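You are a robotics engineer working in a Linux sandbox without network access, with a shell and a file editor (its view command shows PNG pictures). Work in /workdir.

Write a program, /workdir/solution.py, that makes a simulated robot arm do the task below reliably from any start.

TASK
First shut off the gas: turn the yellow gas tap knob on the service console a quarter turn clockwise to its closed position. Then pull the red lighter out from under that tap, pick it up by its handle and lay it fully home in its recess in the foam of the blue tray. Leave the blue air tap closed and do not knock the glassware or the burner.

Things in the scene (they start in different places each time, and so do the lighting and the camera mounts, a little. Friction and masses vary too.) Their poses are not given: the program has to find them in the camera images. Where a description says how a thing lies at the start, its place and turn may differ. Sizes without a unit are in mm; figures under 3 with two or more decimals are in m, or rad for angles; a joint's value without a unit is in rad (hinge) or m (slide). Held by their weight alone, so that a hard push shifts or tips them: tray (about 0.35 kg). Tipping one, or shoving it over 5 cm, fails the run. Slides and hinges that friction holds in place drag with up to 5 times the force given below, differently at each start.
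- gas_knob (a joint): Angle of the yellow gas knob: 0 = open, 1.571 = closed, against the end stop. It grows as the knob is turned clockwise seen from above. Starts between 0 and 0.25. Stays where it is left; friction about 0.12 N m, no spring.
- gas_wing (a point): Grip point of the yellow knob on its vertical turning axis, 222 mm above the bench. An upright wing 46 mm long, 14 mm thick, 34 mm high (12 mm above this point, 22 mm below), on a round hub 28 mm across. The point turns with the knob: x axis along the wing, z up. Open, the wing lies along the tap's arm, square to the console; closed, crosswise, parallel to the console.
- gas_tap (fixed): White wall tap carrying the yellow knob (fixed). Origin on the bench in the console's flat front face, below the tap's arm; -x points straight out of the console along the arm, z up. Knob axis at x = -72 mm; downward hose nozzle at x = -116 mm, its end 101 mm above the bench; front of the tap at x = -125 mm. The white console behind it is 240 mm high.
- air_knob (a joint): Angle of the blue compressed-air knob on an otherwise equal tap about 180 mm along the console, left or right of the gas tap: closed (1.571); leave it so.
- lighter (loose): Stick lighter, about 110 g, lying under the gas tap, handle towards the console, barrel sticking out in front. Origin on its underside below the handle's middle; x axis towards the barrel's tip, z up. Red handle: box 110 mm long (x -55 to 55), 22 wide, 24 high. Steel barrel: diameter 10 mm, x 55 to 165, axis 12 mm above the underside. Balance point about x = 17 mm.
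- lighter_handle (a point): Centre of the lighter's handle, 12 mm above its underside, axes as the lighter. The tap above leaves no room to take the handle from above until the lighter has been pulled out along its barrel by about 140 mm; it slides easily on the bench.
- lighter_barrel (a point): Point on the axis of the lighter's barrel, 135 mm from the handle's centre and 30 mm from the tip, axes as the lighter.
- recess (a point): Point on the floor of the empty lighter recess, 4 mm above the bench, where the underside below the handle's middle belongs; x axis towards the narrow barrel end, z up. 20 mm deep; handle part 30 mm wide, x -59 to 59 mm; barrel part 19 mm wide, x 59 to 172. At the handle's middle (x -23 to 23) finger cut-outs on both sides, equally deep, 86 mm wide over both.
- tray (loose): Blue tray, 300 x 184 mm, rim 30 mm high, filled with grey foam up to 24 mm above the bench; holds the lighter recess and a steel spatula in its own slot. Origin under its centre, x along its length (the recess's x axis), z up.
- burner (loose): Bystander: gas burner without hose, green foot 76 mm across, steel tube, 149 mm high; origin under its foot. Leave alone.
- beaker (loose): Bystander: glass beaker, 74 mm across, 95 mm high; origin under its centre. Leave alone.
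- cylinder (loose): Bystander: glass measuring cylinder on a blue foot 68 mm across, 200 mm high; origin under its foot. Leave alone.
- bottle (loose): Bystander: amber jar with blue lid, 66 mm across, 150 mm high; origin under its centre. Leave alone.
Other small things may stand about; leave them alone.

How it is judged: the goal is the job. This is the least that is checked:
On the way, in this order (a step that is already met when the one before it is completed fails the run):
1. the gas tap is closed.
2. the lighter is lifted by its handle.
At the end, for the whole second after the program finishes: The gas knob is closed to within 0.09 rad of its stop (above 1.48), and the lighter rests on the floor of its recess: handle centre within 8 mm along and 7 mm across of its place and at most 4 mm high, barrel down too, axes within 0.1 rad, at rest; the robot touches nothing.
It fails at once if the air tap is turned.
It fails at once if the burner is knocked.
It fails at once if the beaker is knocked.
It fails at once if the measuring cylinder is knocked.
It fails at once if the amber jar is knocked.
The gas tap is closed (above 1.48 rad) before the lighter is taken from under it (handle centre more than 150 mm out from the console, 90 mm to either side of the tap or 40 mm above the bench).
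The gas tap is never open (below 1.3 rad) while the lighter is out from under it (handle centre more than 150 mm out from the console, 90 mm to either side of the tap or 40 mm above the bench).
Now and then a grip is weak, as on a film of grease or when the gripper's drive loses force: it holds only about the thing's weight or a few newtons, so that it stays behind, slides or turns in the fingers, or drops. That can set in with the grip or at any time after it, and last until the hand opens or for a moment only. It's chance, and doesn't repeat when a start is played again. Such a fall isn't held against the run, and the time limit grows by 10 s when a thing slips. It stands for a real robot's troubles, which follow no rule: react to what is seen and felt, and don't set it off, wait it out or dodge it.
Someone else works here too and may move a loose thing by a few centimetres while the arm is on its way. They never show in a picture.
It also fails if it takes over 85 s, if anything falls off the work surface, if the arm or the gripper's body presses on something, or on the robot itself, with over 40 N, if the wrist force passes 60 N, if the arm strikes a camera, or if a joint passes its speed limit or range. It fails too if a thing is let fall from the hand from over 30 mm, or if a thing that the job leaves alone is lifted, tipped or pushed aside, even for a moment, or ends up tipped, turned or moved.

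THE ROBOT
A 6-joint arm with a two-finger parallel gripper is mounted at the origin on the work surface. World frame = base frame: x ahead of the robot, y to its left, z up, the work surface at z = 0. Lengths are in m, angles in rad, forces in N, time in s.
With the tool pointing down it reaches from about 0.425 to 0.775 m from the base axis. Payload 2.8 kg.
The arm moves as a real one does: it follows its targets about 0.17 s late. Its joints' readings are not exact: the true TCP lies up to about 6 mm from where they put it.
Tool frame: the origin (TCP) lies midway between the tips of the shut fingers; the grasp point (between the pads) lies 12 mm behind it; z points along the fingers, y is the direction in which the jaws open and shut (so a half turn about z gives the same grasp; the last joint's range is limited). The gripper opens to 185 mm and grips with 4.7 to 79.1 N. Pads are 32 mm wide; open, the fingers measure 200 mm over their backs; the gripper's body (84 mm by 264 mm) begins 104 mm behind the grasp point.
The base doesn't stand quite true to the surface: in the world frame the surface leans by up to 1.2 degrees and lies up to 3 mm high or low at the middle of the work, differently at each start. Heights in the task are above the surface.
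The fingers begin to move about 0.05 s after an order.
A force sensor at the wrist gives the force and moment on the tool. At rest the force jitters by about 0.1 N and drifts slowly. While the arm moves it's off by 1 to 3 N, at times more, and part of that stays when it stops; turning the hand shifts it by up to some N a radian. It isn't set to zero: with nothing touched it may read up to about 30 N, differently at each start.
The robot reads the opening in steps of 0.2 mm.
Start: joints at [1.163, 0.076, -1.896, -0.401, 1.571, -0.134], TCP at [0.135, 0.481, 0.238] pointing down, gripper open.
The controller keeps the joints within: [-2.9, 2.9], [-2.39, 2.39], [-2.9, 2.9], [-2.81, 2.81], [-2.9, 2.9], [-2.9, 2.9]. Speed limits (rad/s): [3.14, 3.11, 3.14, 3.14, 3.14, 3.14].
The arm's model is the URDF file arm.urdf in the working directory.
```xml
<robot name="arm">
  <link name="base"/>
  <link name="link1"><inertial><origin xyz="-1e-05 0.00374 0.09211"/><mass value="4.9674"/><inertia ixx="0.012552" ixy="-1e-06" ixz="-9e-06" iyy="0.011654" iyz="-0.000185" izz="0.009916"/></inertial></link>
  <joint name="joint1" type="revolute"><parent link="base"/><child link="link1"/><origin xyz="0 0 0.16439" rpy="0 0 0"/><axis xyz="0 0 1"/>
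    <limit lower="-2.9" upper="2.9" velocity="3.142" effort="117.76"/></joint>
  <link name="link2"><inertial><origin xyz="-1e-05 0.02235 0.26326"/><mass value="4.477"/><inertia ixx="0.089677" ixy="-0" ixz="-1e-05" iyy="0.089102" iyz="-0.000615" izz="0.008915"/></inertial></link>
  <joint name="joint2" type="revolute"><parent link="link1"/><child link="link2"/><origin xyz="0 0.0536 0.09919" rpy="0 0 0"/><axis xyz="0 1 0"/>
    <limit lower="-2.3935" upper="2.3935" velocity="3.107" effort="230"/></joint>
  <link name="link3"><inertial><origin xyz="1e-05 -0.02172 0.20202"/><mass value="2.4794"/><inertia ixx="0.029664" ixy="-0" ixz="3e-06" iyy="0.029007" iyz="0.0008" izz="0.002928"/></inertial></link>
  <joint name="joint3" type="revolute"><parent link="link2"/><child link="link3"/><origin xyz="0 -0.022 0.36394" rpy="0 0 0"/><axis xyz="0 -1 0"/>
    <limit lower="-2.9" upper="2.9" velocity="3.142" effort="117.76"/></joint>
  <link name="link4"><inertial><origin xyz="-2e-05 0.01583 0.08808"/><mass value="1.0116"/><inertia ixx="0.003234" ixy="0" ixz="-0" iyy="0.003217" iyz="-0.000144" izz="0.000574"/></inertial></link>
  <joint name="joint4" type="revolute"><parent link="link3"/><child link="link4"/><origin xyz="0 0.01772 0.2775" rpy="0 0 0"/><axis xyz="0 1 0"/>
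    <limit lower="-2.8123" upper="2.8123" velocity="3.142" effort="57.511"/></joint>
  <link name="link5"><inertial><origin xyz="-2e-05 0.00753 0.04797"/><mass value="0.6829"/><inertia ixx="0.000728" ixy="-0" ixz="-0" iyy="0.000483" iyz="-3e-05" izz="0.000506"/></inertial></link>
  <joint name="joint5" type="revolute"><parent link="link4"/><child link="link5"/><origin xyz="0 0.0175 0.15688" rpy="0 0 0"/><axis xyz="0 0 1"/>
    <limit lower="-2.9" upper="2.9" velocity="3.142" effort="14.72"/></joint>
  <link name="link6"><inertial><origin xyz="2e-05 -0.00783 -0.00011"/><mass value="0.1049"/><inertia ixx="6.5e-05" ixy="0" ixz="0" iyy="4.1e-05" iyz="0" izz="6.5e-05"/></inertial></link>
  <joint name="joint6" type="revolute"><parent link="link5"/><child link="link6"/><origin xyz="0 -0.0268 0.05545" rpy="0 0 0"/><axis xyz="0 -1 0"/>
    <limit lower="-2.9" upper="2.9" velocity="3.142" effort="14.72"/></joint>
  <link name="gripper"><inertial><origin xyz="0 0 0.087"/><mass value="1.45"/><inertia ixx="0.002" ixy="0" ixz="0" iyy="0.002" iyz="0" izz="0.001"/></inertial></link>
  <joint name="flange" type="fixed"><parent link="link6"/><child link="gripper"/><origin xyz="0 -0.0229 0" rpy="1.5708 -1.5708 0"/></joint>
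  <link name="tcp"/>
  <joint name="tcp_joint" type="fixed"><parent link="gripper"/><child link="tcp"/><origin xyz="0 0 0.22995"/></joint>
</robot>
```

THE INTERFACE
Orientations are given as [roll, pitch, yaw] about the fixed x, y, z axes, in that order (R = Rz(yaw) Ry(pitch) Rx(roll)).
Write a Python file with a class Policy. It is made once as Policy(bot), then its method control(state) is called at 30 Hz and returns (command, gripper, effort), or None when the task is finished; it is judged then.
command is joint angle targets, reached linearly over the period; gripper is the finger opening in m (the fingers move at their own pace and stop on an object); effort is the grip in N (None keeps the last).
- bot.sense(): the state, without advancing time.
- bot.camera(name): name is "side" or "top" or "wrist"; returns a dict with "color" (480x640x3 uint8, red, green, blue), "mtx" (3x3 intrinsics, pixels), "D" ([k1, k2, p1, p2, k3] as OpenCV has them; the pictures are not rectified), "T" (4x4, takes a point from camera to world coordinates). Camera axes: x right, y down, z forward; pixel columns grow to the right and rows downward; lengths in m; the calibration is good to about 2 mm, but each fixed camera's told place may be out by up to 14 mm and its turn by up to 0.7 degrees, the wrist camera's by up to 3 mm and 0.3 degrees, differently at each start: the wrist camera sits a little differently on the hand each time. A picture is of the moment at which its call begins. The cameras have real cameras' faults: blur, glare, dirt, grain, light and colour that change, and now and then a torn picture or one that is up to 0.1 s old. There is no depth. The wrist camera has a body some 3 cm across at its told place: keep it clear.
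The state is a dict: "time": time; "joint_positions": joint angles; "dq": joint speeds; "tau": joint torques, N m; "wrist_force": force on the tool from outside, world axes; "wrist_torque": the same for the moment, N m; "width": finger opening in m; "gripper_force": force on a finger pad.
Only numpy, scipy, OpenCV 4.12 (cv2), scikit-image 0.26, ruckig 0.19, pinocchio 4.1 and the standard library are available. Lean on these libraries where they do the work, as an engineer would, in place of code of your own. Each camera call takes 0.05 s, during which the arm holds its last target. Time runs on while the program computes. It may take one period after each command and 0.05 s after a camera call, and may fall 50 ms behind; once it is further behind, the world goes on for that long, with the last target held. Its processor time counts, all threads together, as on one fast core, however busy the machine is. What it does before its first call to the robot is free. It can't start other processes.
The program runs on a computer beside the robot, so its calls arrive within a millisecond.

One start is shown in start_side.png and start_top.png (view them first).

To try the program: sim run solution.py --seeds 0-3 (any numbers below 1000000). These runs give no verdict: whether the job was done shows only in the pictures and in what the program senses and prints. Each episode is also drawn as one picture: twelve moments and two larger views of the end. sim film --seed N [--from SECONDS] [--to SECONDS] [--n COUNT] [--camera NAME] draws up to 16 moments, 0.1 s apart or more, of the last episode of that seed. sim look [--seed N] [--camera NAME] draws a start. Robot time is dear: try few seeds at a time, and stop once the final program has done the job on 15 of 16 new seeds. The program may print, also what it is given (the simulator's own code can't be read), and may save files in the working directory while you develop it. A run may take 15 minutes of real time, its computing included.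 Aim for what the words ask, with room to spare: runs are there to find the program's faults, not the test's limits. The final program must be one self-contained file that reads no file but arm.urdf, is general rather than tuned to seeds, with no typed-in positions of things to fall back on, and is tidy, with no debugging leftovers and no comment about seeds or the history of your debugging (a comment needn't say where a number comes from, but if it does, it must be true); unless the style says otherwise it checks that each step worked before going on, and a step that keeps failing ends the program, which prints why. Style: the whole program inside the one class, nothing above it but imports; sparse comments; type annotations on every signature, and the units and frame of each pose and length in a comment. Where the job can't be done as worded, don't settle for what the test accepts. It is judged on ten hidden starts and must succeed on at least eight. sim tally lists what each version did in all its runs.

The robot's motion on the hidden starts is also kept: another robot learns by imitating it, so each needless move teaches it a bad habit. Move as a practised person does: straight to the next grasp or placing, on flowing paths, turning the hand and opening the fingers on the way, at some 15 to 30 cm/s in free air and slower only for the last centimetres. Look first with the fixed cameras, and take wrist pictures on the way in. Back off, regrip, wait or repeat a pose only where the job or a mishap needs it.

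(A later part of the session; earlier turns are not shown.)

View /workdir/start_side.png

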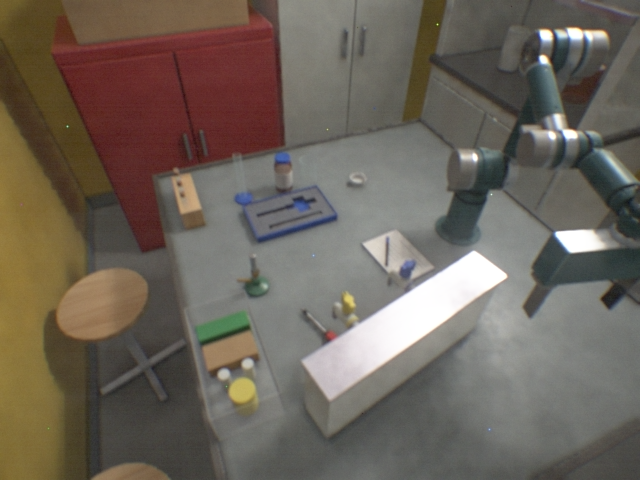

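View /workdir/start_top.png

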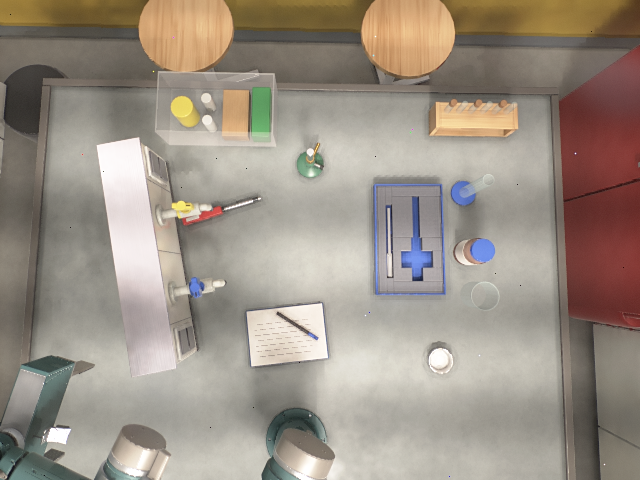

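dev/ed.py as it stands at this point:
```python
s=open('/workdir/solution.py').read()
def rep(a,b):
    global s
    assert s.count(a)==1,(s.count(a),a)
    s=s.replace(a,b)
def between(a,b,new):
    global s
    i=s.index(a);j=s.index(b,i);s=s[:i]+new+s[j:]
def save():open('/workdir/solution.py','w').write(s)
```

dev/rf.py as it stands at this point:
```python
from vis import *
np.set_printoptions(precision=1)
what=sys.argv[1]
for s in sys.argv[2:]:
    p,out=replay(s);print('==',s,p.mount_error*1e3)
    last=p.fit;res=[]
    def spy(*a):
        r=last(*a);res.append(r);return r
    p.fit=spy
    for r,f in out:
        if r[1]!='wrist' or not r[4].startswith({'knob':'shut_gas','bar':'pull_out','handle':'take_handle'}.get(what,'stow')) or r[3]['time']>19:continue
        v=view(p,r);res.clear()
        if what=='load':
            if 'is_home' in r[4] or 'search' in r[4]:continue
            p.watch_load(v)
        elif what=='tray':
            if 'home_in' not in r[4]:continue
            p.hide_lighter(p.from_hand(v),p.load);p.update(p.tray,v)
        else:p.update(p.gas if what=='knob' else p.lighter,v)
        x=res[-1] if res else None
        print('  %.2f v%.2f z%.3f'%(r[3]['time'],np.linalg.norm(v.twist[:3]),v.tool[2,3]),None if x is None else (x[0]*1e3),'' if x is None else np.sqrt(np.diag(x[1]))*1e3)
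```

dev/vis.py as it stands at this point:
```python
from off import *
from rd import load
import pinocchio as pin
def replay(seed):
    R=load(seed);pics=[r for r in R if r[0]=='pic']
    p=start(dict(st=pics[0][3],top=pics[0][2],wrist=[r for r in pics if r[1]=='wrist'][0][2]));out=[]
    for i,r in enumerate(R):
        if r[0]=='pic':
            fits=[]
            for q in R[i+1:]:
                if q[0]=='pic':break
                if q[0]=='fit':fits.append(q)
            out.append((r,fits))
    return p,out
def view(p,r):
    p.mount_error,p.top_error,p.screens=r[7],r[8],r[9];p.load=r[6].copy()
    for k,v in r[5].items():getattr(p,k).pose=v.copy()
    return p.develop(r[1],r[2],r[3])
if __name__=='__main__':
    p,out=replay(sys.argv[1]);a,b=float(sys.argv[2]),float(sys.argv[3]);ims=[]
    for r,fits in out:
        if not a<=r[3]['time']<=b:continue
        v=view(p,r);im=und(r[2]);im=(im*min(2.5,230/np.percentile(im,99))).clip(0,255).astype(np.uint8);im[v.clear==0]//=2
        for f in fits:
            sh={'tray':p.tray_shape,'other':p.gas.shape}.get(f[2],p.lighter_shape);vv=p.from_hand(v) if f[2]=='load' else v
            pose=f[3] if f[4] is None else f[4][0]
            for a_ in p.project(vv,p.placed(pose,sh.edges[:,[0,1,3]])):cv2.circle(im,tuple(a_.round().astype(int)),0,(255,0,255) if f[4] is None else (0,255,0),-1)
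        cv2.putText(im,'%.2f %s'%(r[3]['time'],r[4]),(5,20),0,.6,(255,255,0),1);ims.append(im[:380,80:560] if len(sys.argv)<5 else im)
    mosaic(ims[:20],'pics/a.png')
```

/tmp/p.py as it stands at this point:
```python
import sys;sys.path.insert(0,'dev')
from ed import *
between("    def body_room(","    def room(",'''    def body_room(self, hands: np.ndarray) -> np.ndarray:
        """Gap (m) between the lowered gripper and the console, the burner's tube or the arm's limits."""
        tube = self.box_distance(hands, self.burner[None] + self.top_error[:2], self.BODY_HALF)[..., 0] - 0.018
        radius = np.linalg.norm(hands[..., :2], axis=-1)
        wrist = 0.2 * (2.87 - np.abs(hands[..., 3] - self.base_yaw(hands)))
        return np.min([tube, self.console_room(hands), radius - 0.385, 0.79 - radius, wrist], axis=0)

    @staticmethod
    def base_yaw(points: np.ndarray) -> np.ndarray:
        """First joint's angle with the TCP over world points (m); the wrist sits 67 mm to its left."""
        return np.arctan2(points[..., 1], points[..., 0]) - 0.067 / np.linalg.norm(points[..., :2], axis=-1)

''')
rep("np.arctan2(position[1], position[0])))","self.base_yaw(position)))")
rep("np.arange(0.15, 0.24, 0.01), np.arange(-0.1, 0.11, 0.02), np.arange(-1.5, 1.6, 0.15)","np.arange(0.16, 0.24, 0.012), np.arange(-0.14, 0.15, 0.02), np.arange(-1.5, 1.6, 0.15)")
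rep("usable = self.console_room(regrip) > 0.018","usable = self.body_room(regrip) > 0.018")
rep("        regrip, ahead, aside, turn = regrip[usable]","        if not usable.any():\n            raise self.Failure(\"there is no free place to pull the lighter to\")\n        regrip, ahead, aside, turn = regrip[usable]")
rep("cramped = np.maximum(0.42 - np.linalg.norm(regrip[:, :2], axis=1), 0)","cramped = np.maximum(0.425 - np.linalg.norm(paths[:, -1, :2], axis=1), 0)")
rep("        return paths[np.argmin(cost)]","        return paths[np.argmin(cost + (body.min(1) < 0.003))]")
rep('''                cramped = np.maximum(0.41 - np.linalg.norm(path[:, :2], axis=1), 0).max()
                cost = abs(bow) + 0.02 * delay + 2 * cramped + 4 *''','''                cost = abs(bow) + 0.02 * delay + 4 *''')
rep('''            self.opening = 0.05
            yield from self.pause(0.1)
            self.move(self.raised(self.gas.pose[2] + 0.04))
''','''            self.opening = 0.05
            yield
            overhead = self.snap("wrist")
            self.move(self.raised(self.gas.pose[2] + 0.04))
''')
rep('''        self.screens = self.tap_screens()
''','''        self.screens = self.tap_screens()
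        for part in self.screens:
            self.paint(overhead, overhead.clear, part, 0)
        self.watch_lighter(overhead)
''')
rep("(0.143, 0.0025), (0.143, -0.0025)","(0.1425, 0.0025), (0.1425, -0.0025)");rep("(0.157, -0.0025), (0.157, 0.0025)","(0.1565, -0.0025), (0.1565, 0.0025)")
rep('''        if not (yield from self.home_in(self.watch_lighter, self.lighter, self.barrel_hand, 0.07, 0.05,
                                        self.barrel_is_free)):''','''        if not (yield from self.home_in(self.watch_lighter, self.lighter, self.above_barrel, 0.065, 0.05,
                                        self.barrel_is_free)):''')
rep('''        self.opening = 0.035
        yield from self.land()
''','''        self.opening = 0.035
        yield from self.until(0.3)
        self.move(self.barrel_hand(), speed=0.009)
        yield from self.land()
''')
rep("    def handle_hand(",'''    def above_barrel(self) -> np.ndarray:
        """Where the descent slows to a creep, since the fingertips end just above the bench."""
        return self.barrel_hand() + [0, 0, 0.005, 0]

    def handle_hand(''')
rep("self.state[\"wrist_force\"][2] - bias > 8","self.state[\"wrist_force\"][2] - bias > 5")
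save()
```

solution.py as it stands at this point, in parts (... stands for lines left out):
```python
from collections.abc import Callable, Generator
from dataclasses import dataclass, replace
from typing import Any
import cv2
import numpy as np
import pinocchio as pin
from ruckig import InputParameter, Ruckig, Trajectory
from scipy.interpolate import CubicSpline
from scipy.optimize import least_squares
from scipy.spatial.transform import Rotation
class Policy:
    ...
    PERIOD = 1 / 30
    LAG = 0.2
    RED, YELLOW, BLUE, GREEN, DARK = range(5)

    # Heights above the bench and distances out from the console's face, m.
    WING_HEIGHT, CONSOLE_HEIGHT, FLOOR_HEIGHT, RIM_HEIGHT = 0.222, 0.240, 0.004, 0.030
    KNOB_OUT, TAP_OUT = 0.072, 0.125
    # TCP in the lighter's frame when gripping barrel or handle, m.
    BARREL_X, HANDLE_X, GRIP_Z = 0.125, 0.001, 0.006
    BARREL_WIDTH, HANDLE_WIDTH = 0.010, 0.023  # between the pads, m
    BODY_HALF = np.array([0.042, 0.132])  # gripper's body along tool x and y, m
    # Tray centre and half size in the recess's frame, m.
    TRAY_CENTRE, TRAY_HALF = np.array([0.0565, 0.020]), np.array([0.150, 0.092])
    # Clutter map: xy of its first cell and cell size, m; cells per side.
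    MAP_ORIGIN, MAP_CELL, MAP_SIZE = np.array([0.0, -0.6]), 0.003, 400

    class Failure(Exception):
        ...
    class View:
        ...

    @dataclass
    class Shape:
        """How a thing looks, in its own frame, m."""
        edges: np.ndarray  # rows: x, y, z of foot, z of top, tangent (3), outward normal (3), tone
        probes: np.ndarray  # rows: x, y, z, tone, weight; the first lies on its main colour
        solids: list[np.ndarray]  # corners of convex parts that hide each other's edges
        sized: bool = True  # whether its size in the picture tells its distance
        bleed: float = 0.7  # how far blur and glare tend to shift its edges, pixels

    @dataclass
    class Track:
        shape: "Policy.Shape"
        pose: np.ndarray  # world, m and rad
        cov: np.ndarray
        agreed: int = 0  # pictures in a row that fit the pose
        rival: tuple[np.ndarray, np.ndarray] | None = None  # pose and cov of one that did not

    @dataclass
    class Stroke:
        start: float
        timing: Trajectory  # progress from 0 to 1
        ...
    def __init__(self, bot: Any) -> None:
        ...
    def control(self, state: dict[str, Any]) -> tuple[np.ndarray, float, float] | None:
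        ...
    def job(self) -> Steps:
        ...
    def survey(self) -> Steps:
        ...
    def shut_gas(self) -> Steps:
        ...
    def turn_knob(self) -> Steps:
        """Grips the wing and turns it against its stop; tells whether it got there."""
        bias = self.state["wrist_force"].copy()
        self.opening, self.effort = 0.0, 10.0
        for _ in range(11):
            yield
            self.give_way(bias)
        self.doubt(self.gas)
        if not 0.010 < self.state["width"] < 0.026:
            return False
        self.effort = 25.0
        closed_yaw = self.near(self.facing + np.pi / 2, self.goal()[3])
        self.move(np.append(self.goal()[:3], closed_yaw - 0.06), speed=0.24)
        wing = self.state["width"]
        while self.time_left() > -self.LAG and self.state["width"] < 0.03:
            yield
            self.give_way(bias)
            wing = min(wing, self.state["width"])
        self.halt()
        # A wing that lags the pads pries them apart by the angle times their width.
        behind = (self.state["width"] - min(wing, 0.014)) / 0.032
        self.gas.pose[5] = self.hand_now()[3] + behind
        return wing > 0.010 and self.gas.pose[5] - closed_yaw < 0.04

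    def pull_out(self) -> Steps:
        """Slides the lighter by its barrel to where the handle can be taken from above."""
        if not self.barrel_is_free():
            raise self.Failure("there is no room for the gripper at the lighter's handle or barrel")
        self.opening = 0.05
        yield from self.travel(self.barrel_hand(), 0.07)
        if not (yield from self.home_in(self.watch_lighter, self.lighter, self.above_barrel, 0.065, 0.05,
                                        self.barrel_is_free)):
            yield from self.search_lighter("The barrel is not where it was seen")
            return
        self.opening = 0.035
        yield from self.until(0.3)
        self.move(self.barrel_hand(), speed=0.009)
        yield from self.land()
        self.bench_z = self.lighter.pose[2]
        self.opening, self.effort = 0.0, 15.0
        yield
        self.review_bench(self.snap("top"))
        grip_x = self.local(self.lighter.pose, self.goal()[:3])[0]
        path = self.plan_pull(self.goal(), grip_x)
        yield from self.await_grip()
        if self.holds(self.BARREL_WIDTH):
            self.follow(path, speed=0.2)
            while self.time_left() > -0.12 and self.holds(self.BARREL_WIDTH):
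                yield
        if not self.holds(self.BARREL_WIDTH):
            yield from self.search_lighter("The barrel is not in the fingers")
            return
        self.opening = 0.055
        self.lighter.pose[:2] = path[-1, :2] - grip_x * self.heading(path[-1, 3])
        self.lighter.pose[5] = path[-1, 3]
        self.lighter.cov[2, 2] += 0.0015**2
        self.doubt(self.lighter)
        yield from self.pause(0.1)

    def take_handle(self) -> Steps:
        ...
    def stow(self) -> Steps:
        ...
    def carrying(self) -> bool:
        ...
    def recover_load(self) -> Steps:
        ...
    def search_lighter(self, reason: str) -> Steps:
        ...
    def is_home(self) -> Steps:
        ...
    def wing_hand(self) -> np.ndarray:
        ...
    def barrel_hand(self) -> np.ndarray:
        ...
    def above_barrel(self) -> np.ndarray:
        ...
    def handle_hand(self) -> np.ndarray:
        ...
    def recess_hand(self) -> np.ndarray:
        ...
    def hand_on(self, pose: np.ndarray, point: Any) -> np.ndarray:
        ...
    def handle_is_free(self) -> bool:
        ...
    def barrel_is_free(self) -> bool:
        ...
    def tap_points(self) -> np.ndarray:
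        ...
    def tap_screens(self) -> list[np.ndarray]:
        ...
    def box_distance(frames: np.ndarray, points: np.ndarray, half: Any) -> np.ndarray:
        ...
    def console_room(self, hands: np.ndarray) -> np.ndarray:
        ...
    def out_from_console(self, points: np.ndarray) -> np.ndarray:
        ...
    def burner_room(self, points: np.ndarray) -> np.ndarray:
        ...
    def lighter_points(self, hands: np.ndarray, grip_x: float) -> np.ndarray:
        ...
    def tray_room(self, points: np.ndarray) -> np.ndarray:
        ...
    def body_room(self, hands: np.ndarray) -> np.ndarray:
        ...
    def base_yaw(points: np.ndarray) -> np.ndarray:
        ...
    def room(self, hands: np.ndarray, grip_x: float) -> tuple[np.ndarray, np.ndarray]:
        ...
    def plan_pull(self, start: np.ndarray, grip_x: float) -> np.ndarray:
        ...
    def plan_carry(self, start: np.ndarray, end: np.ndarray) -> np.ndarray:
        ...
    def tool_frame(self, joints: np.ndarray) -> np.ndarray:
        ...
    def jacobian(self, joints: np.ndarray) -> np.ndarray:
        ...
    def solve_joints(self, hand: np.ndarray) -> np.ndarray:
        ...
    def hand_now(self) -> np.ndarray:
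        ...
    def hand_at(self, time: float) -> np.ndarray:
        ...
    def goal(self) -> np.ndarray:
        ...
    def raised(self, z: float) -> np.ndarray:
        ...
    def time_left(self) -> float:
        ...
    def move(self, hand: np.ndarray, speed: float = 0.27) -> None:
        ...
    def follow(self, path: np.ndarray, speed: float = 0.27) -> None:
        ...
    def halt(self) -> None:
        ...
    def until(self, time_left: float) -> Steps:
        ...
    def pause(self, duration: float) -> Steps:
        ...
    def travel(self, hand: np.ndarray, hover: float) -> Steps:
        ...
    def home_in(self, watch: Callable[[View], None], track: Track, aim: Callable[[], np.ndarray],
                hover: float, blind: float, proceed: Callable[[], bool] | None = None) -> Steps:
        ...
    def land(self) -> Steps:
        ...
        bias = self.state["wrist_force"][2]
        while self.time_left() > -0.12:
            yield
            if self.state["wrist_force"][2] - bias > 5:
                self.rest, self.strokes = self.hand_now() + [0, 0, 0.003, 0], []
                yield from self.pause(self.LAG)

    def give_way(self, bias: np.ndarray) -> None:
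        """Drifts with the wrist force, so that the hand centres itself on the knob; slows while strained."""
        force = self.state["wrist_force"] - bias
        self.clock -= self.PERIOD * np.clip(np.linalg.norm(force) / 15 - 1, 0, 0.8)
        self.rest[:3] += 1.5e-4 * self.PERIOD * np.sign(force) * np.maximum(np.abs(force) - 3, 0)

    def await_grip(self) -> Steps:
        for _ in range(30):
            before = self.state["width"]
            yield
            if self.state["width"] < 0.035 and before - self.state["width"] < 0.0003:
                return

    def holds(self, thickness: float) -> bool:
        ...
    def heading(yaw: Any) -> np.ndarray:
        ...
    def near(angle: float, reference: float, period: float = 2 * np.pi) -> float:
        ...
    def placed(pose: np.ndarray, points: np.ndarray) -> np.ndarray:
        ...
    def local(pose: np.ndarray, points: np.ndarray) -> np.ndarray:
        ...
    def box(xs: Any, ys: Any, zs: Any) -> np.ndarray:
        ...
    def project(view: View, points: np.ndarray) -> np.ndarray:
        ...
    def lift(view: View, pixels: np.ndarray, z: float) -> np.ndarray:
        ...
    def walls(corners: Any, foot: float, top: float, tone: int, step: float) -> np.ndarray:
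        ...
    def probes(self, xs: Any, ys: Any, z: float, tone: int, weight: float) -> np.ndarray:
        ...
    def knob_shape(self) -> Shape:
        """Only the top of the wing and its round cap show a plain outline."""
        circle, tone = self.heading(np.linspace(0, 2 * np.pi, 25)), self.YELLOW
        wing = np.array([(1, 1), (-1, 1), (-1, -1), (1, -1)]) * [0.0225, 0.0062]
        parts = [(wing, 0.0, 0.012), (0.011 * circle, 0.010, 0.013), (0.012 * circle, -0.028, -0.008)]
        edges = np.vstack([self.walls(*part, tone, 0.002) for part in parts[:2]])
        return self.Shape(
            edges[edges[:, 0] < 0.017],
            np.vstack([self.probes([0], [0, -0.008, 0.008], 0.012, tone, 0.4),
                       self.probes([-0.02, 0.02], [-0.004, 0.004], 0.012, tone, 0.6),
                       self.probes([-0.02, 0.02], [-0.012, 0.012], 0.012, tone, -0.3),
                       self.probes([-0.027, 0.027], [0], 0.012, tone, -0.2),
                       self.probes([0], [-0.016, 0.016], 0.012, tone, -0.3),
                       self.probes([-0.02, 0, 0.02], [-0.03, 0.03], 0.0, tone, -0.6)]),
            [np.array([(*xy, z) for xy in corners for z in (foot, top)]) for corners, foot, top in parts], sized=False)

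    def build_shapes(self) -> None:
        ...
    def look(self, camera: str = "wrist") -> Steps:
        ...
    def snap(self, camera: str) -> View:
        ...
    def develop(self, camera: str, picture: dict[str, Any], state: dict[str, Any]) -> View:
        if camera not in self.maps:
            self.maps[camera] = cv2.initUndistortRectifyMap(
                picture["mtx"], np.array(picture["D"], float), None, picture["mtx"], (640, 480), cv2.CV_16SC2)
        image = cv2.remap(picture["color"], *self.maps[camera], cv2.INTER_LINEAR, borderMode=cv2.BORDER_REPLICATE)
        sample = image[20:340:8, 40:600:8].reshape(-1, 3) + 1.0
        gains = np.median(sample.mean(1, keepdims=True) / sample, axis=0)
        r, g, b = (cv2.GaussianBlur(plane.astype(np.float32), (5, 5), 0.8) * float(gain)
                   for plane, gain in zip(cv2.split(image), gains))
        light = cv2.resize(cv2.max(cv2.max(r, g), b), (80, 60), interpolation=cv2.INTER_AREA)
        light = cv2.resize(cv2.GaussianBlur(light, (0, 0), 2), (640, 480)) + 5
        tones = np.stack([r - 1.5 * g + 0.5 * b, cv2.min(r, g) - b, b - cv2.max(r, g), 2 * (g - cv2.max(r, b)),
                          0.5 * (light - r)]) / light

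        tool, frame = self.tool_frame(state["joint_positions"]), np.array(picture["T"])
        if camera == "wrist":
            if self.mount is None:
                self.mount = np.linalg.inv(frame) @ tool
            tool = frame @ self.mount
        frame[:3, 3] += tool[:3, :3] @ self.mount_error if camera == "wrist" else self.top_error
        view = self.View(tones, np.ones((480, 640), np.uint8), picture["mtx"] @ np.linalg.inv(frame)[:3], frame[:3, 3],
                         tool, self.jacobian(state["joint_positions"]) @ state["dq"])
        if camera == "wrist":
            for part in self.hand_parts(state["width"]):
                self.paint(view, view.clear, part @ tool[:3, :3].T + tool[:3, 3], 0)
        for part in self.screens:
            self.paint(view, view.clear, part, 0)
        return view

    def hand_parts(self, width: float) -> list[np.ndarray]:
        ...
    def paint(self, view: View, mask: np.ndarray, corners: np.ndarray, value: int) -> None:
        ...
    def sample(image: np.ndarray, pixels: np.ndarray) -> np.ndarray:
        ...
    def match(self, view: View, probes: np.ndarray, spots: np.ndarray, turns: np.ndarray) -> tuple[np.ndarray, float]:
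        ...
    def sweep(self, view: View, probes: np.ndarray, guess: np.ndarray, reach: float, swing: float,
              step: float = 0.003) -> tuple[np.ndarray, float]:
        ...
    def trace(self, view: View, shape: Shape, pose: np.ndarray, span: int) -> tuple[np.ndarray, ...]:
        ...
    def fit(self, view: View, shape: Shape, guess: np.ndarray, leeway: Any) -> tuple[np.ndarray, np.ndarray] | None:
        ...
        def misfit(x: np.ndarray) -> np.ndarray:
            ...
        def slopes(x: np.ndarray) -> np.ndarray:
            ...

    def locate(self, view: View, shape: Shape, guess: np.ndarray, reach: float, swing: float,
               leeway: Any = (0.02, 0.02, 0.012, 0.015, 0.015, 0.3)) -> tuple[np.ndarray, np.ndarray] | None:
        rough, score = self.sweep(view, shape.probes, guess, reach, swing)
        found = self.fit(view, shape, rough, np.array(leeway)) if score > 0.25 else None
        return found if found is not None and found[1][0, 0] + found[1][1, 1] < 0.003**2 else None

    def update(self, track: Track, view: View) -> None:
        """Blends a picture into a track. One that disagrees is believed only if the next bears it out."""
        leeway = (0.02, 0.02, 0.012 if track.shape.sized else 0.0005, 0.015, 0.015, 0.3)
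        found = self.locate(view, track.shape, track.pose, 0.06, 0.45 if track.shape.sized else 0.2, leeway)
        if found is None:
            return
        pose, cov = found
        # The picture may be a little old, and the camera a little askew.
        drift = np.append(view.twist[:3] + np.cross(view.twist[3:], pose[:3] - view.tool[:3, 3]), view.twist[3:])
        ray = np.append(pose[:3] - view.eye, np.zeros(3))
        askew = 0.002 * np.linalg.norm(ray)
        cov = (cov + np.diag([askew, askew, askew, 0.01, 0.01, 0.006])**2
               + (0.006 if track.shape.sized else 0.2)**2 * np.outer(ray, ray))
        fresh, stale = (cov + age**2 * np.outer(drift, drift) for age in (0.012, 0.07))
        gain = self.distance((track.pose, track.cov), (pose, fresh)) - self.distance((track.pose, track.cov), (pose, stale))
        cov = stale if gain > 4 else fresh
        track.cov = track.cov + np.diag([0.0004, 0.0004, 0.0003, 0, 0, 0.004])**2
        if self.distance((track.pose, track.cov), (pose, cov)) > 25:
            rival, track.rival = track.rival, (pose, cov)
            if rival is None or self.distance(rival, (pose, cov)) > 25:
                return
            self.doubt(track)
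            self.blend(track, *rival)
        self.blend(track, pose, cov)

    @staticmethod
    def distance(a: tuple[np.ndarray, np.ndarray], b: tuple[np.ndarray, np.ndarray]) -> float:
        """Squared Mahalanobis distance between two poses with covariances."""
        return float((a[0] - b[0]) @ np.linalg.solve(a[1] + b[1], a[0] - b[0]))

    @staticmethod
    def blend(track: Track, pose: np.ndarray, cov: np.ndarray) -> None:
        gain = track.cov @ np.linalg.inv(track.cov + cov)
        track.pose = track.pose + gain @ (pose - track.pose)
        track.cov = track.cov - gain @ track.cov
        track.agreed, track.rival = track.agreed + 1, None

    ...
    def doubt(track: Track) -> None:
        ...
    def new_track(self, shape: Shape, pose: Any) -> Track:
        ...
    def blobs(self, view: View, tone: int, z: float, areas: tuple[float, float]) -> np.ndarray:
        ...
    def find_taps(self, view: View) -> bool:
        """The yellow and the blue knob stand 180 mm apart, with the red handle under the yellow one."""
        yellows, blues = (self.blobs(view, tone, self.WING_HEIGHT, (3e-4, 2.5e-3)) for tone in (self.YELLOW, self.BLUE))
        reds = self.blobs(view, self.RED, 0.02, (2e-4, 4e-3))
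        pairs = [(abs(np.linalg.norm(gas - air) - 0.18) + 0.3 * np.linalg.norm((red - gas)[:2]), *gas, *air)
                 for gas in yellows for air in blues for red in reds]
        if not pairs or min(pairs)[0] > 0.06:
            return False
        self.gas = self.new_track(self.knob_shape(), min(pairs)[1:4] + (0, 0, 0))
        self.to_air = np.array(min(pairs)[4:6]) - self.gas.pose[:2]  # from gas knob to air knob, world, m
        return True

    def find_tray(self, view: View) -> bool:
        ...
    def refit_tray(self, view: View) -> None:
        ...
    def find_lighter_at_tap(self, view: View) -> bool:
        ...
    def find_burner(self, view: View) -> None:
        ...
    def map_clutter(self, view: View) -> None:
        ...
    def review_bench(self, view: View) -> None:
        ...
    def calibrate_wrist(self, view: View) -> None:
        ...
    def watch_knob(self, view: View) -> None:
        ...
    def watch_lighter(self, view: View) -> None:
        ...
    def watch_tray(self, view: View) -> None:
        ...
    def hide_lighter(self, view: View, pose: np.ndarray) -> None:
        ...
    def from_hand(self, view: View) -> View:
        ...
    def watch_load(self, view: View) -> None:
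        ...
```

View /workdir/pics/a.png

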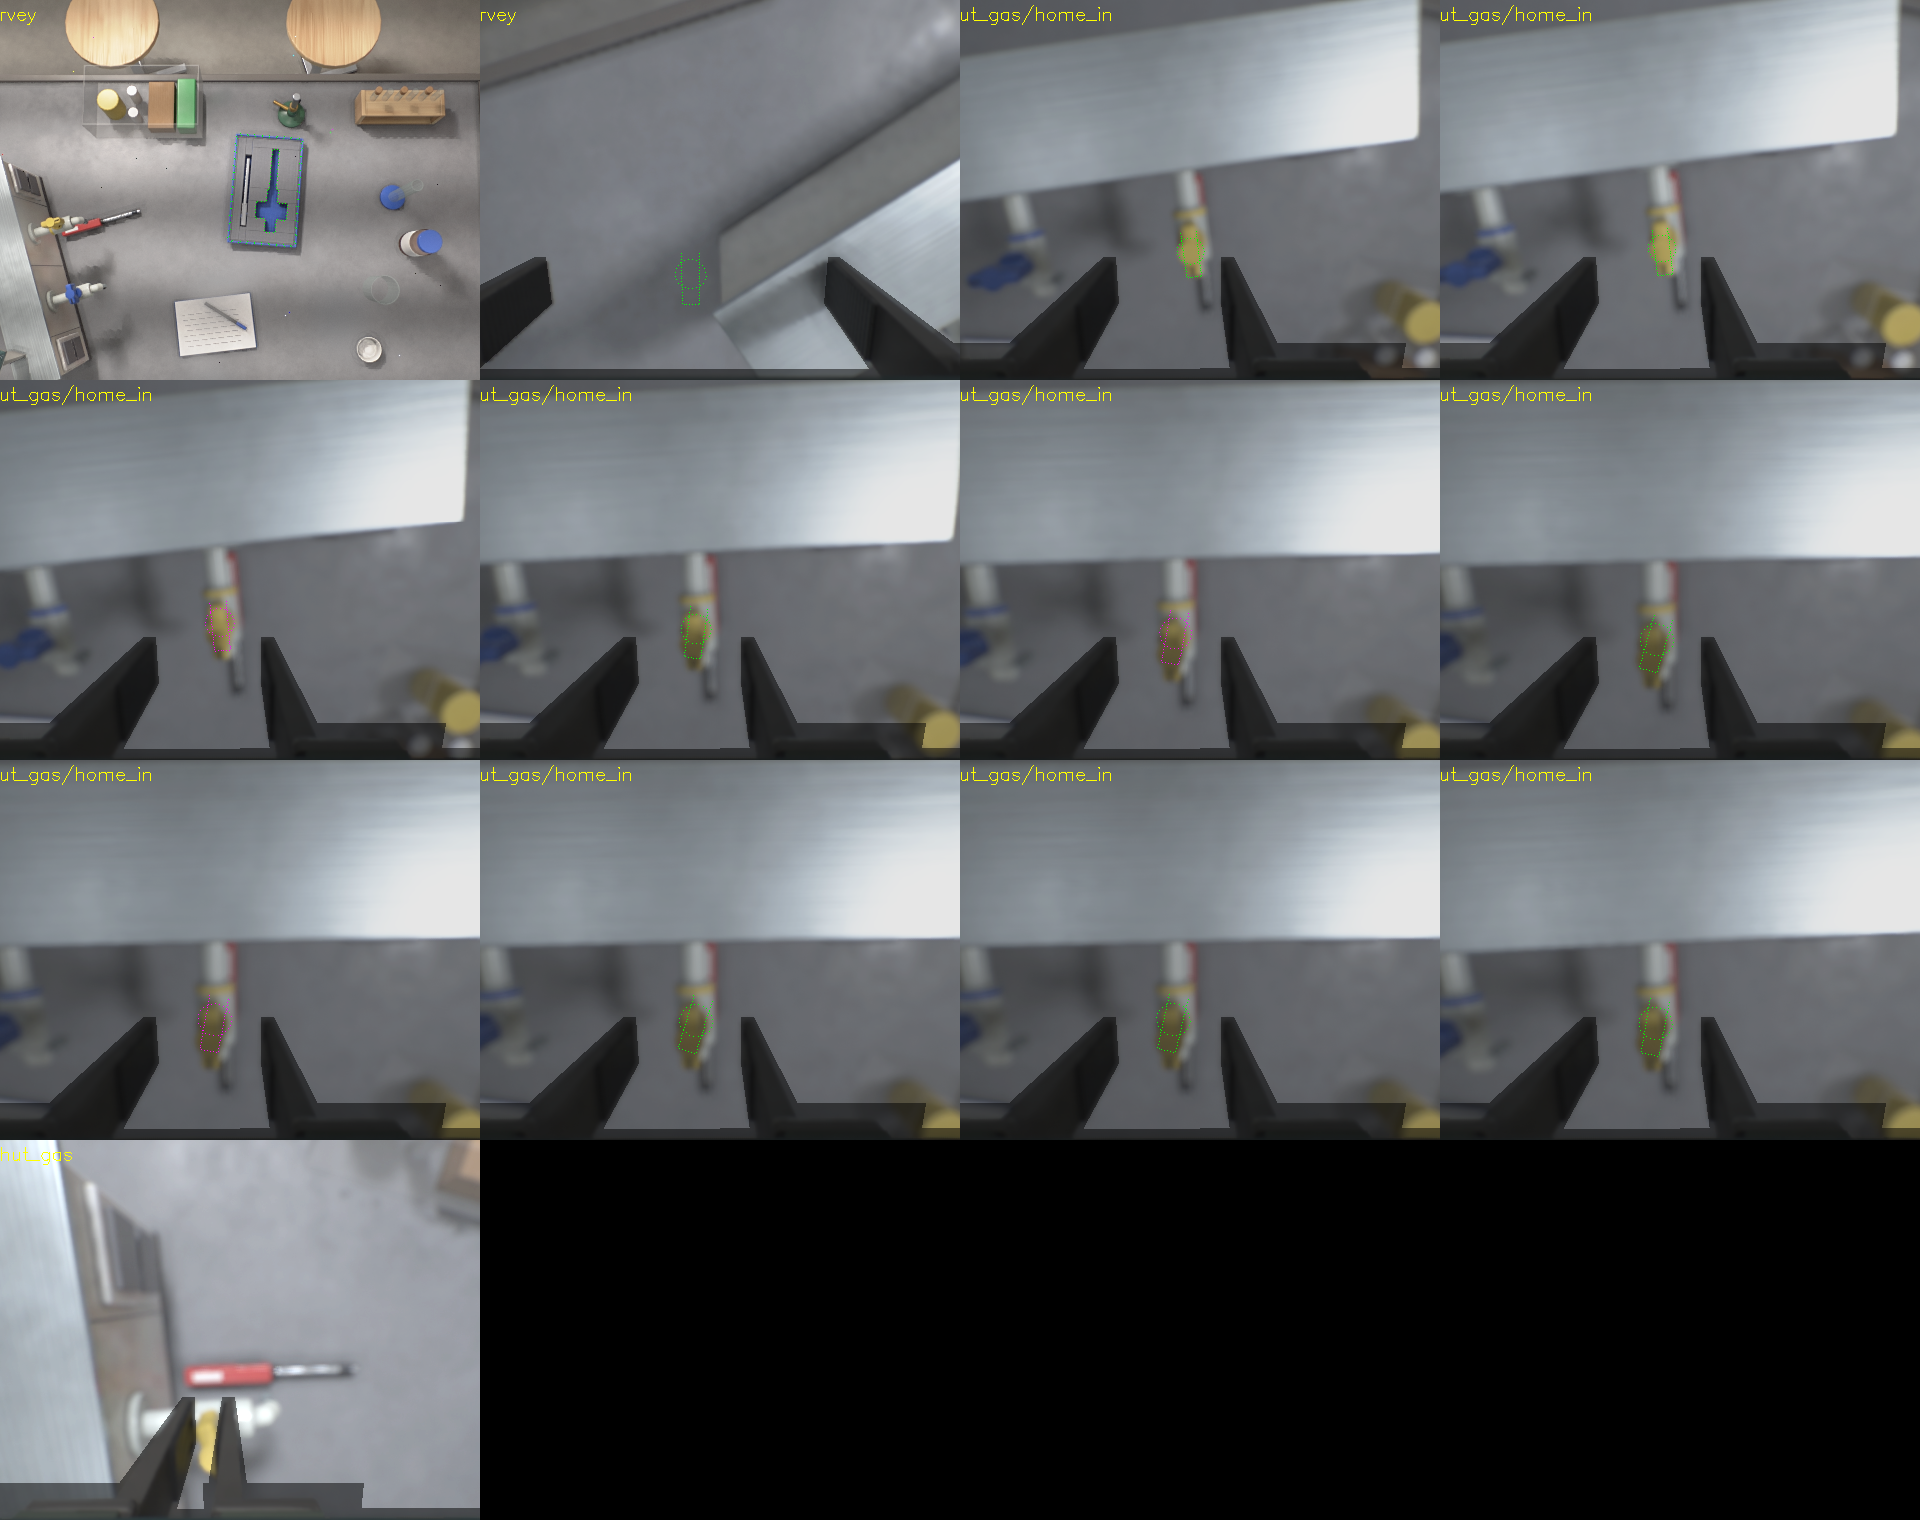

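```bash
cd /workdir; cat > /tmp/p.py <<'E'
import sys;sys.path.insert(0,'dev')
from ed import *
between("        light = cv2.resize(cv2.max","        tool, frame =",'''        value = cv2.max(cv2.max(r, g), b)
        light = cv2.resize(cv2.GaussianBlur(cv2.resize(value, (80, 60), interpolation=cv2.INTER_AREA), (0, 0), 2),
                           (640, 480)) + 5
        # The knob often lies half in the gripper's shadow, so yellow is taken against each pixel's own brightness.
        tones = np.stack([(r - 1.5 * g + 0.5 * b) / light, (cv2.min(r, g) - b) / (value + 8),
                          (b - cv2.max(r, g)) / light, 2 * (g - cv2.max(r, b)) / light, 0.5 - 0.5 * r / light])

''')
between("    def update(","    @staticmethod\n    def distance",'''    def update(self, track: Track, view: View) -> None:
        """Blends a picture into a track. One that disagrees is believed only if the next bears it out."""
        if track.loose:
            found = self.locate(view, track.shape, track.pose, 0.06, 0.45)
        else:
            found = self.locate(view, track.shape, track.pose, 0.003 if track.agreed >= 2 else 0.045, 0.15,
                                (0.02, 0.02, 0.0005, 0.01, 0.01, 0.2))
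        if found is None:
            return
        pose, cov = found
        ray = np.append(pose[:3] - view.eye, np.zeros(3))
        # Size tells distance well only from overhead, and not at all for the small knob.
        ranging = 0.003 + 0.05 * np.sum(ray[:2]**2) / ray[2]**2 if track.loose else 0.2
        askew = 0.002 * np.linalg.norm(ray)
        cov = cov + ranging**2 * np.outer(ray, ray) + np.diag([askew, askew, askew, 0.01, 0.01, 0.006])**2
        # A picture that only fits as an old one counts as an old one.
        drift = np.append(view.twist[:3] + np.cross(view.twist[3:], pose[:3] - view.tool[:3, 3]), view.twist[3:])
        fresh, stale = (cov + age**2 * np.outer(drift, drift) for age in (0.012, 0.07))
        track.cov = track.cov + np.diag([0.0004, 0.0004, 0.0003, 0, 0, 0.004])**2
        as_fresh, as_stale = (self.distance((track.pose, track.cov), (pose, c)) for c in (fresh, stale))
        cov = stale if as_fresh - as_stale > 4 else fresh
        if as_stale > 25:
            if not track.loose and track.agreed >= 2:
                return
            rival, track.rival = track.rival, (pose, cov)
            if rival is None or self.distance(rival, (pose, cov)) > 25:
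                return
            self.doubt(track)
            self.blend(track, *rival)
        self.blend(track, pose, cov)

''')
rep("        sized: bool = True  # whether its size in the picture tells its distance\n","")
rep(", sized=False)",")")
rep("        agreed: int = 0","        loose: bool = True\n        agreed: int = 0")
rep("        self.to_air = np","        self.gas.loose = False\n        self.to_air = np")
between("        bias = self.state[\"wrist_force\"].copy()","    def pull_out",'''        bias = self.state["wrist_force"].copy()
        self.opening, self.effort = 0.0, 10.0
        yield from self.await_grip()
        self.doubt(self.gas)
        if not 0.010 < self.state["width"] < 0.026:
            return False
        closed_yaw = self.near(self.facing + np.pi / 2, self.goal()[3])
        self.move(np.append(self.goal()[:3], closed_yaw - 0.06), speed=0.24)
        while self.time_left() > -0.8 and 0.010 < self.state["width"] < 0.03:
            yield
            self.give_way(bias)
            # A wing that lags the pads pries them apart by the angle times their width.
            self.gas.pose[5] = self.hand_now()[3] + (self.state["width"] - self.WING_WIDTH) / 0.032
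            if self.time_left() < -self.LAG and self.gas.pose[5] - closed_yaw < 0.035:
                return True
        self.halt()
        return False

''')
rep("BARREL_WIDTH, HANDLE_WIDTH = 0.010, 0.023","WING_WIDTH, BARREL_WIDTH, HANDLE_WIDTH = 0.014, 0.010, 0.023")
between("    def give_way","    def await_grip",'''    def give_way(self, bias: np.ndarray) -> None:
        """Drifts with the wrist force to centre the hand on the knob, gripping softer and slowing while strained."""
        force = self.state["wrist_force"] - bias
        strain = np.linalg.norm(force)
        self.rest[:3] += 1.3e-4 * self.PERIOD * np.sign(force) * np.maximum(np.abs(force) - 3, 0)
        self.effort = float(np.clip(38 - strain, 10, min(self.effort + 1.5, 25)))
        self.clock -= self.PERIOD * np.clip(strain / 20 - 1, 0, 0.7)

''')
rep("0.125, 0.001, 0.006","0.125, 0.001, 0.007")
save()
E
python /tmp/p.py; python dev/off.py | tail -1; python dev/rf.py knob 12 14 15 16 17 18 19 20 21 22 | cut -c1-72;  python dev/vis.py 16 5 7 f
```

View /workdir/pics/a.png

```text
[-0.     -0.0001 -0.0001] [0.0012 0.0011 0.0011]
== 12 [-1.3  0.2  1.4]
  1.87 v0.10 z0.286 [ 390.4  392.4  221.9   -2.9   -1.5 1440. ] [ 0.2  0
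  2.05 v0.04 z0.282 [ 391.   392.8  222.    -5.3   -1.1 1424.5] [ 0.2  0
  2.23 v0.07 z0.270 [ 390.8  393.3  221.8   -5.7   -2.  1430.4] [ 0.2  0
  2.42 v0.05 z0.259 [ 391.1  392.6  221.5   -8.1   -3.1 1442.8] [ 0.2  0
  2.60 v0.08 z0.246 [ 391.2  392.9  221.3   -9.9   -3.4 1443.5] [ 0.2  0
== 14 [ 0.6 -0.8  0.3]
  2.67 v0.08 z0.288 [ 550.3  255.6  221.9   -4.9   -0.9 1718.9] [ 0.2  0
  2.85 v0.04 z0.282 [ 548.1  257.2  222.    -7.9   -2.4 1714.6] [ 0.2  0
  3.03 v0.08 z0.270 [ 548.3  257.3  223.1   -8.3   -2.5 1713.1] [ 0.2  0
  3.22 v0.05 z0.260 [ 548.2  257.5  223.2  -10.2   -3.5 1733.6] [ 0.2  0
  3.40 v0.08 z0.248 [ 548.3  258.2  223.2  -13.    -3.1 1721.2] [ 0.2  0
== 15 [-0.7  2.7  1.6]
  2.31 v0.10 z0.284 [ 416.5  233.6  221.9   -5.    -0.6 1587.9] [ 0.2  0
  2.49 v0.04 z0.283 [ 413.5  236.7  222.    -5.4   -1.4 1579.1] [ 0.2  0
  2.67 v0.07 z0.270 [ 413.7  237.7  224.    -7.3   -1.8 1582.4] [ 0.2  0
  2.86 v0.04 z0.260 [ 413.8  237.7  224.   -10.9   -2.4 1576.8] [ 0.2  0
  3.04 v0.08 z0.248 [ 413.9  237.9  224.   -12.6   -2.8 1580.3] [0.2 0.3
== 16 [1.1 0.2 1. ]
  1.88 v0.08 z0.286 [ 384.5  405.1  222.    -3.4   -0.4 1045.7] [ 0.2  0
  2.07 v0.04 z0.282 [ 384.4  405.2  221.8   -5.3   -1.6 1065.4] [ 0.2  0
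  2.25 v0.08 z0.270 [ 384.4  405.5  221.8   -3.6   -1.6 1069.5] [ 0.2  0
  2.43 v0.07 z0.259 [ 385.8  407.3  221.8   -5.2   -2.3 1058.2] [ 0.2  0
  2.62 v0.08 z0.246 [ 384.7  405.9  221.7  -10.9   -2.2 1065.6] [ 0.3  0
  5.70 v0.00 z0.214 None 
== 17 [-2.   0.4  0.7]
  2.16 v0.08 z0.286 [ 439.4  314.5  222.     3.3   -3.1 1397. ] [ 0.2  0
  2.34 v0.04 z0.283 [ 439.6  314.6  222.     1.6   -5.1 1386.8] [ 0.2  0
  2.52 v0.08 z0.270 [ 439.8  314.7  222.     2.6   -6.4 1379.8] [ 0.2  0
  2.71 v0.07 z0.259 [ 441.4  314.4  221.9   -0.5   -9.3 1380.4] [ 0.2  0
  2.89 v0.08 z0.246 [ 439.   313.5  219.7    2.   -10.3 1382. ] [ 0.2  0
== 18 [ 1.2 -0.4  1.1]
  2.58 v0.09 z0.286 [ 512.5  244.   221.9   -2.7   -2.  1044.7] [ 0.3  0
  2.77 v0.04 z0.282 [ 511.1  246.4  222.    -1.7   -4.  1064. ] [ 0.3  0
  2.95 v0.08 z0.270 [ 510.2  246.1  222.9   -3.3   -5.8 1039.5] [ 0.3  0
  3.13 v0.04 z0.259 [ 510.3  245.9  223.6   -4.1   -6.6 1048.3] [ 0.3  0
  3.32 v0.08 z0.248 [ 510.6  246.1  223.5   -6.7   -6.8 1035.7] [ 0.3  0
  6.20 v0.00 z0.217 None 
== 19 [-0.1  1.5 -0.6]
  1.90 v0.11 z0.286 [ 400.4  411.7  221.9   -2.5   -1.9 1208. ] [ 0.2  0
  2.08 v0.04 z0.281 [ 400.8  411.6  222.    -4.9   -2.6 1186.3] [ 0.2  0
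  2.27 v0.11 z0.269 [ 400.6  412.1  222.    -7.5   -3.  1183.9] [ 0.3  0
  2.45 v0.04 z0.257 [ 400.5  411.6  222.    -6.9   -4.1 1218.9] [0.2 0.3
  2.63 v0.06 z0.248 [ 400.6  411.4  222.    -7.7   -4.5 1199.9] [ 0.2  0
  5.52 v0.00 z0.215 None 
== 20 [-0.6 -0.2  1.1]
  2.57 v0.09 z0.288 None 
  2.75 v0.04 z0.282 [ 540.9  309.7  221.9   -1.8   -2.4 1541.2] [ 0.2  0
  2.93 v0.08 z0.271 [ 540.8  309.8  221.8   -1.6   -3.1 1551.4] [ 0.2  0
  3.12 v0.07 z0.259 [ 540.9  310.2  221.7   -1.9   -3.8 1549.9] [ 0.2  0
  3.30 v0.08 z0.246 [ 540.7  310.2  221.1   -3.    -4.8 1558.6] [ 0.2  0
  6.22 v0.00 z0.214 None 
== 21 [-1.5 -0.5  0. ]
  2.50 v0.10 z0.287 [ 542.1  402.   222.    -0.1   -0.5 2066.7] [ 0.2  0
  2.68 v0.04 z0.282 [ 539.9  403.   222.    -2.8   -3.2 1983.2] [ 0.2  0
  2.87 v0.12 z0.269 [ 540.   403.3  222.7   -5.1   -4.  1990.7] [ 0.2  0
  3.05 v0.06 z0.256 [ 539.5  403.1  222.7   -6.8   -4.3 1999.6] [ 0.2  0
  3.23 v0.08 z0.245 [ 539.3  402.8  222.    -8.1   -4.8 2009.1] [ 0.2  0
  6.85 v0.00 z0.215 None 
== 22 [ 0.3 -0.9 -0.7]
  2.30 v0.11 z0.288 [ 521.2  405.5  222.    -4.2   -0.8 1881.8] [ 0.2  0
  2.48 v0.04 z0.282 [ 521.7  405.7  221.9   -6.4   -1.2 1875.5] [ 0.2  0
  2.67 v0.08 z0.271 [ 522.2  407.4  221.8   -5.3   -0.4 1879.9] [ 0.2  0
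  2.85 v0.06 z0.259 [ 521.6  406.   221.8   -7.4    0.4 1865.7] [ 0.2  0
  3.03 v0.07 z0.246 [ 521.6  406.8  221.8   -6.8    1.9 1855.5] [ 0.2  0
  3.22 v0.02 z0.236 [ 521.4  406.9  221.8   -8.1    0.6 1872.4] [ 0.2  0
  3.40 v0.00 z0.236 [ 521.7  407.1  221.8   -9.     1.1 1854.2] [ 0.2  0
  3.58 v0.00 z0.235 [ 521.5  407.1  221.8   -8.9    0.8 1862.5] [ 0.2  0
  3.77 v0.00 z0.235 [ 520.5  421.9  221.8   -5.1    2.4 1656.5] [ 0.3  0
  3.95 v0.01 z0.235 [ 522.9  420.6  222.4   -4.1    5.5 1565. ] [ 0.2  0
  10.67 v0.00 z0.216 None 
  11.58 v0.01 z0.260 None 
  11.77 v0.03 z0.263 [525.1 404.2 222.1  -9.6  -3.  572.9] [ 0.3  0.2  0
  11.95 v0.03 z0.262 [525.  404.4 222.1 -10.6  -2.9 580.4] [ 0.3  0.2  0
  12.13 v0.04 z0.259 [525.1 404.6 221.9 -11.2  -2.2 584.7] [ 0.3  0.2  0
  12.32 v0.07 z0.248 [525.  404.7 221.6 -13.6  -2.8 593.9] [ 0.3  0.2  0
  14.20 v0.00 z0.215 None
```

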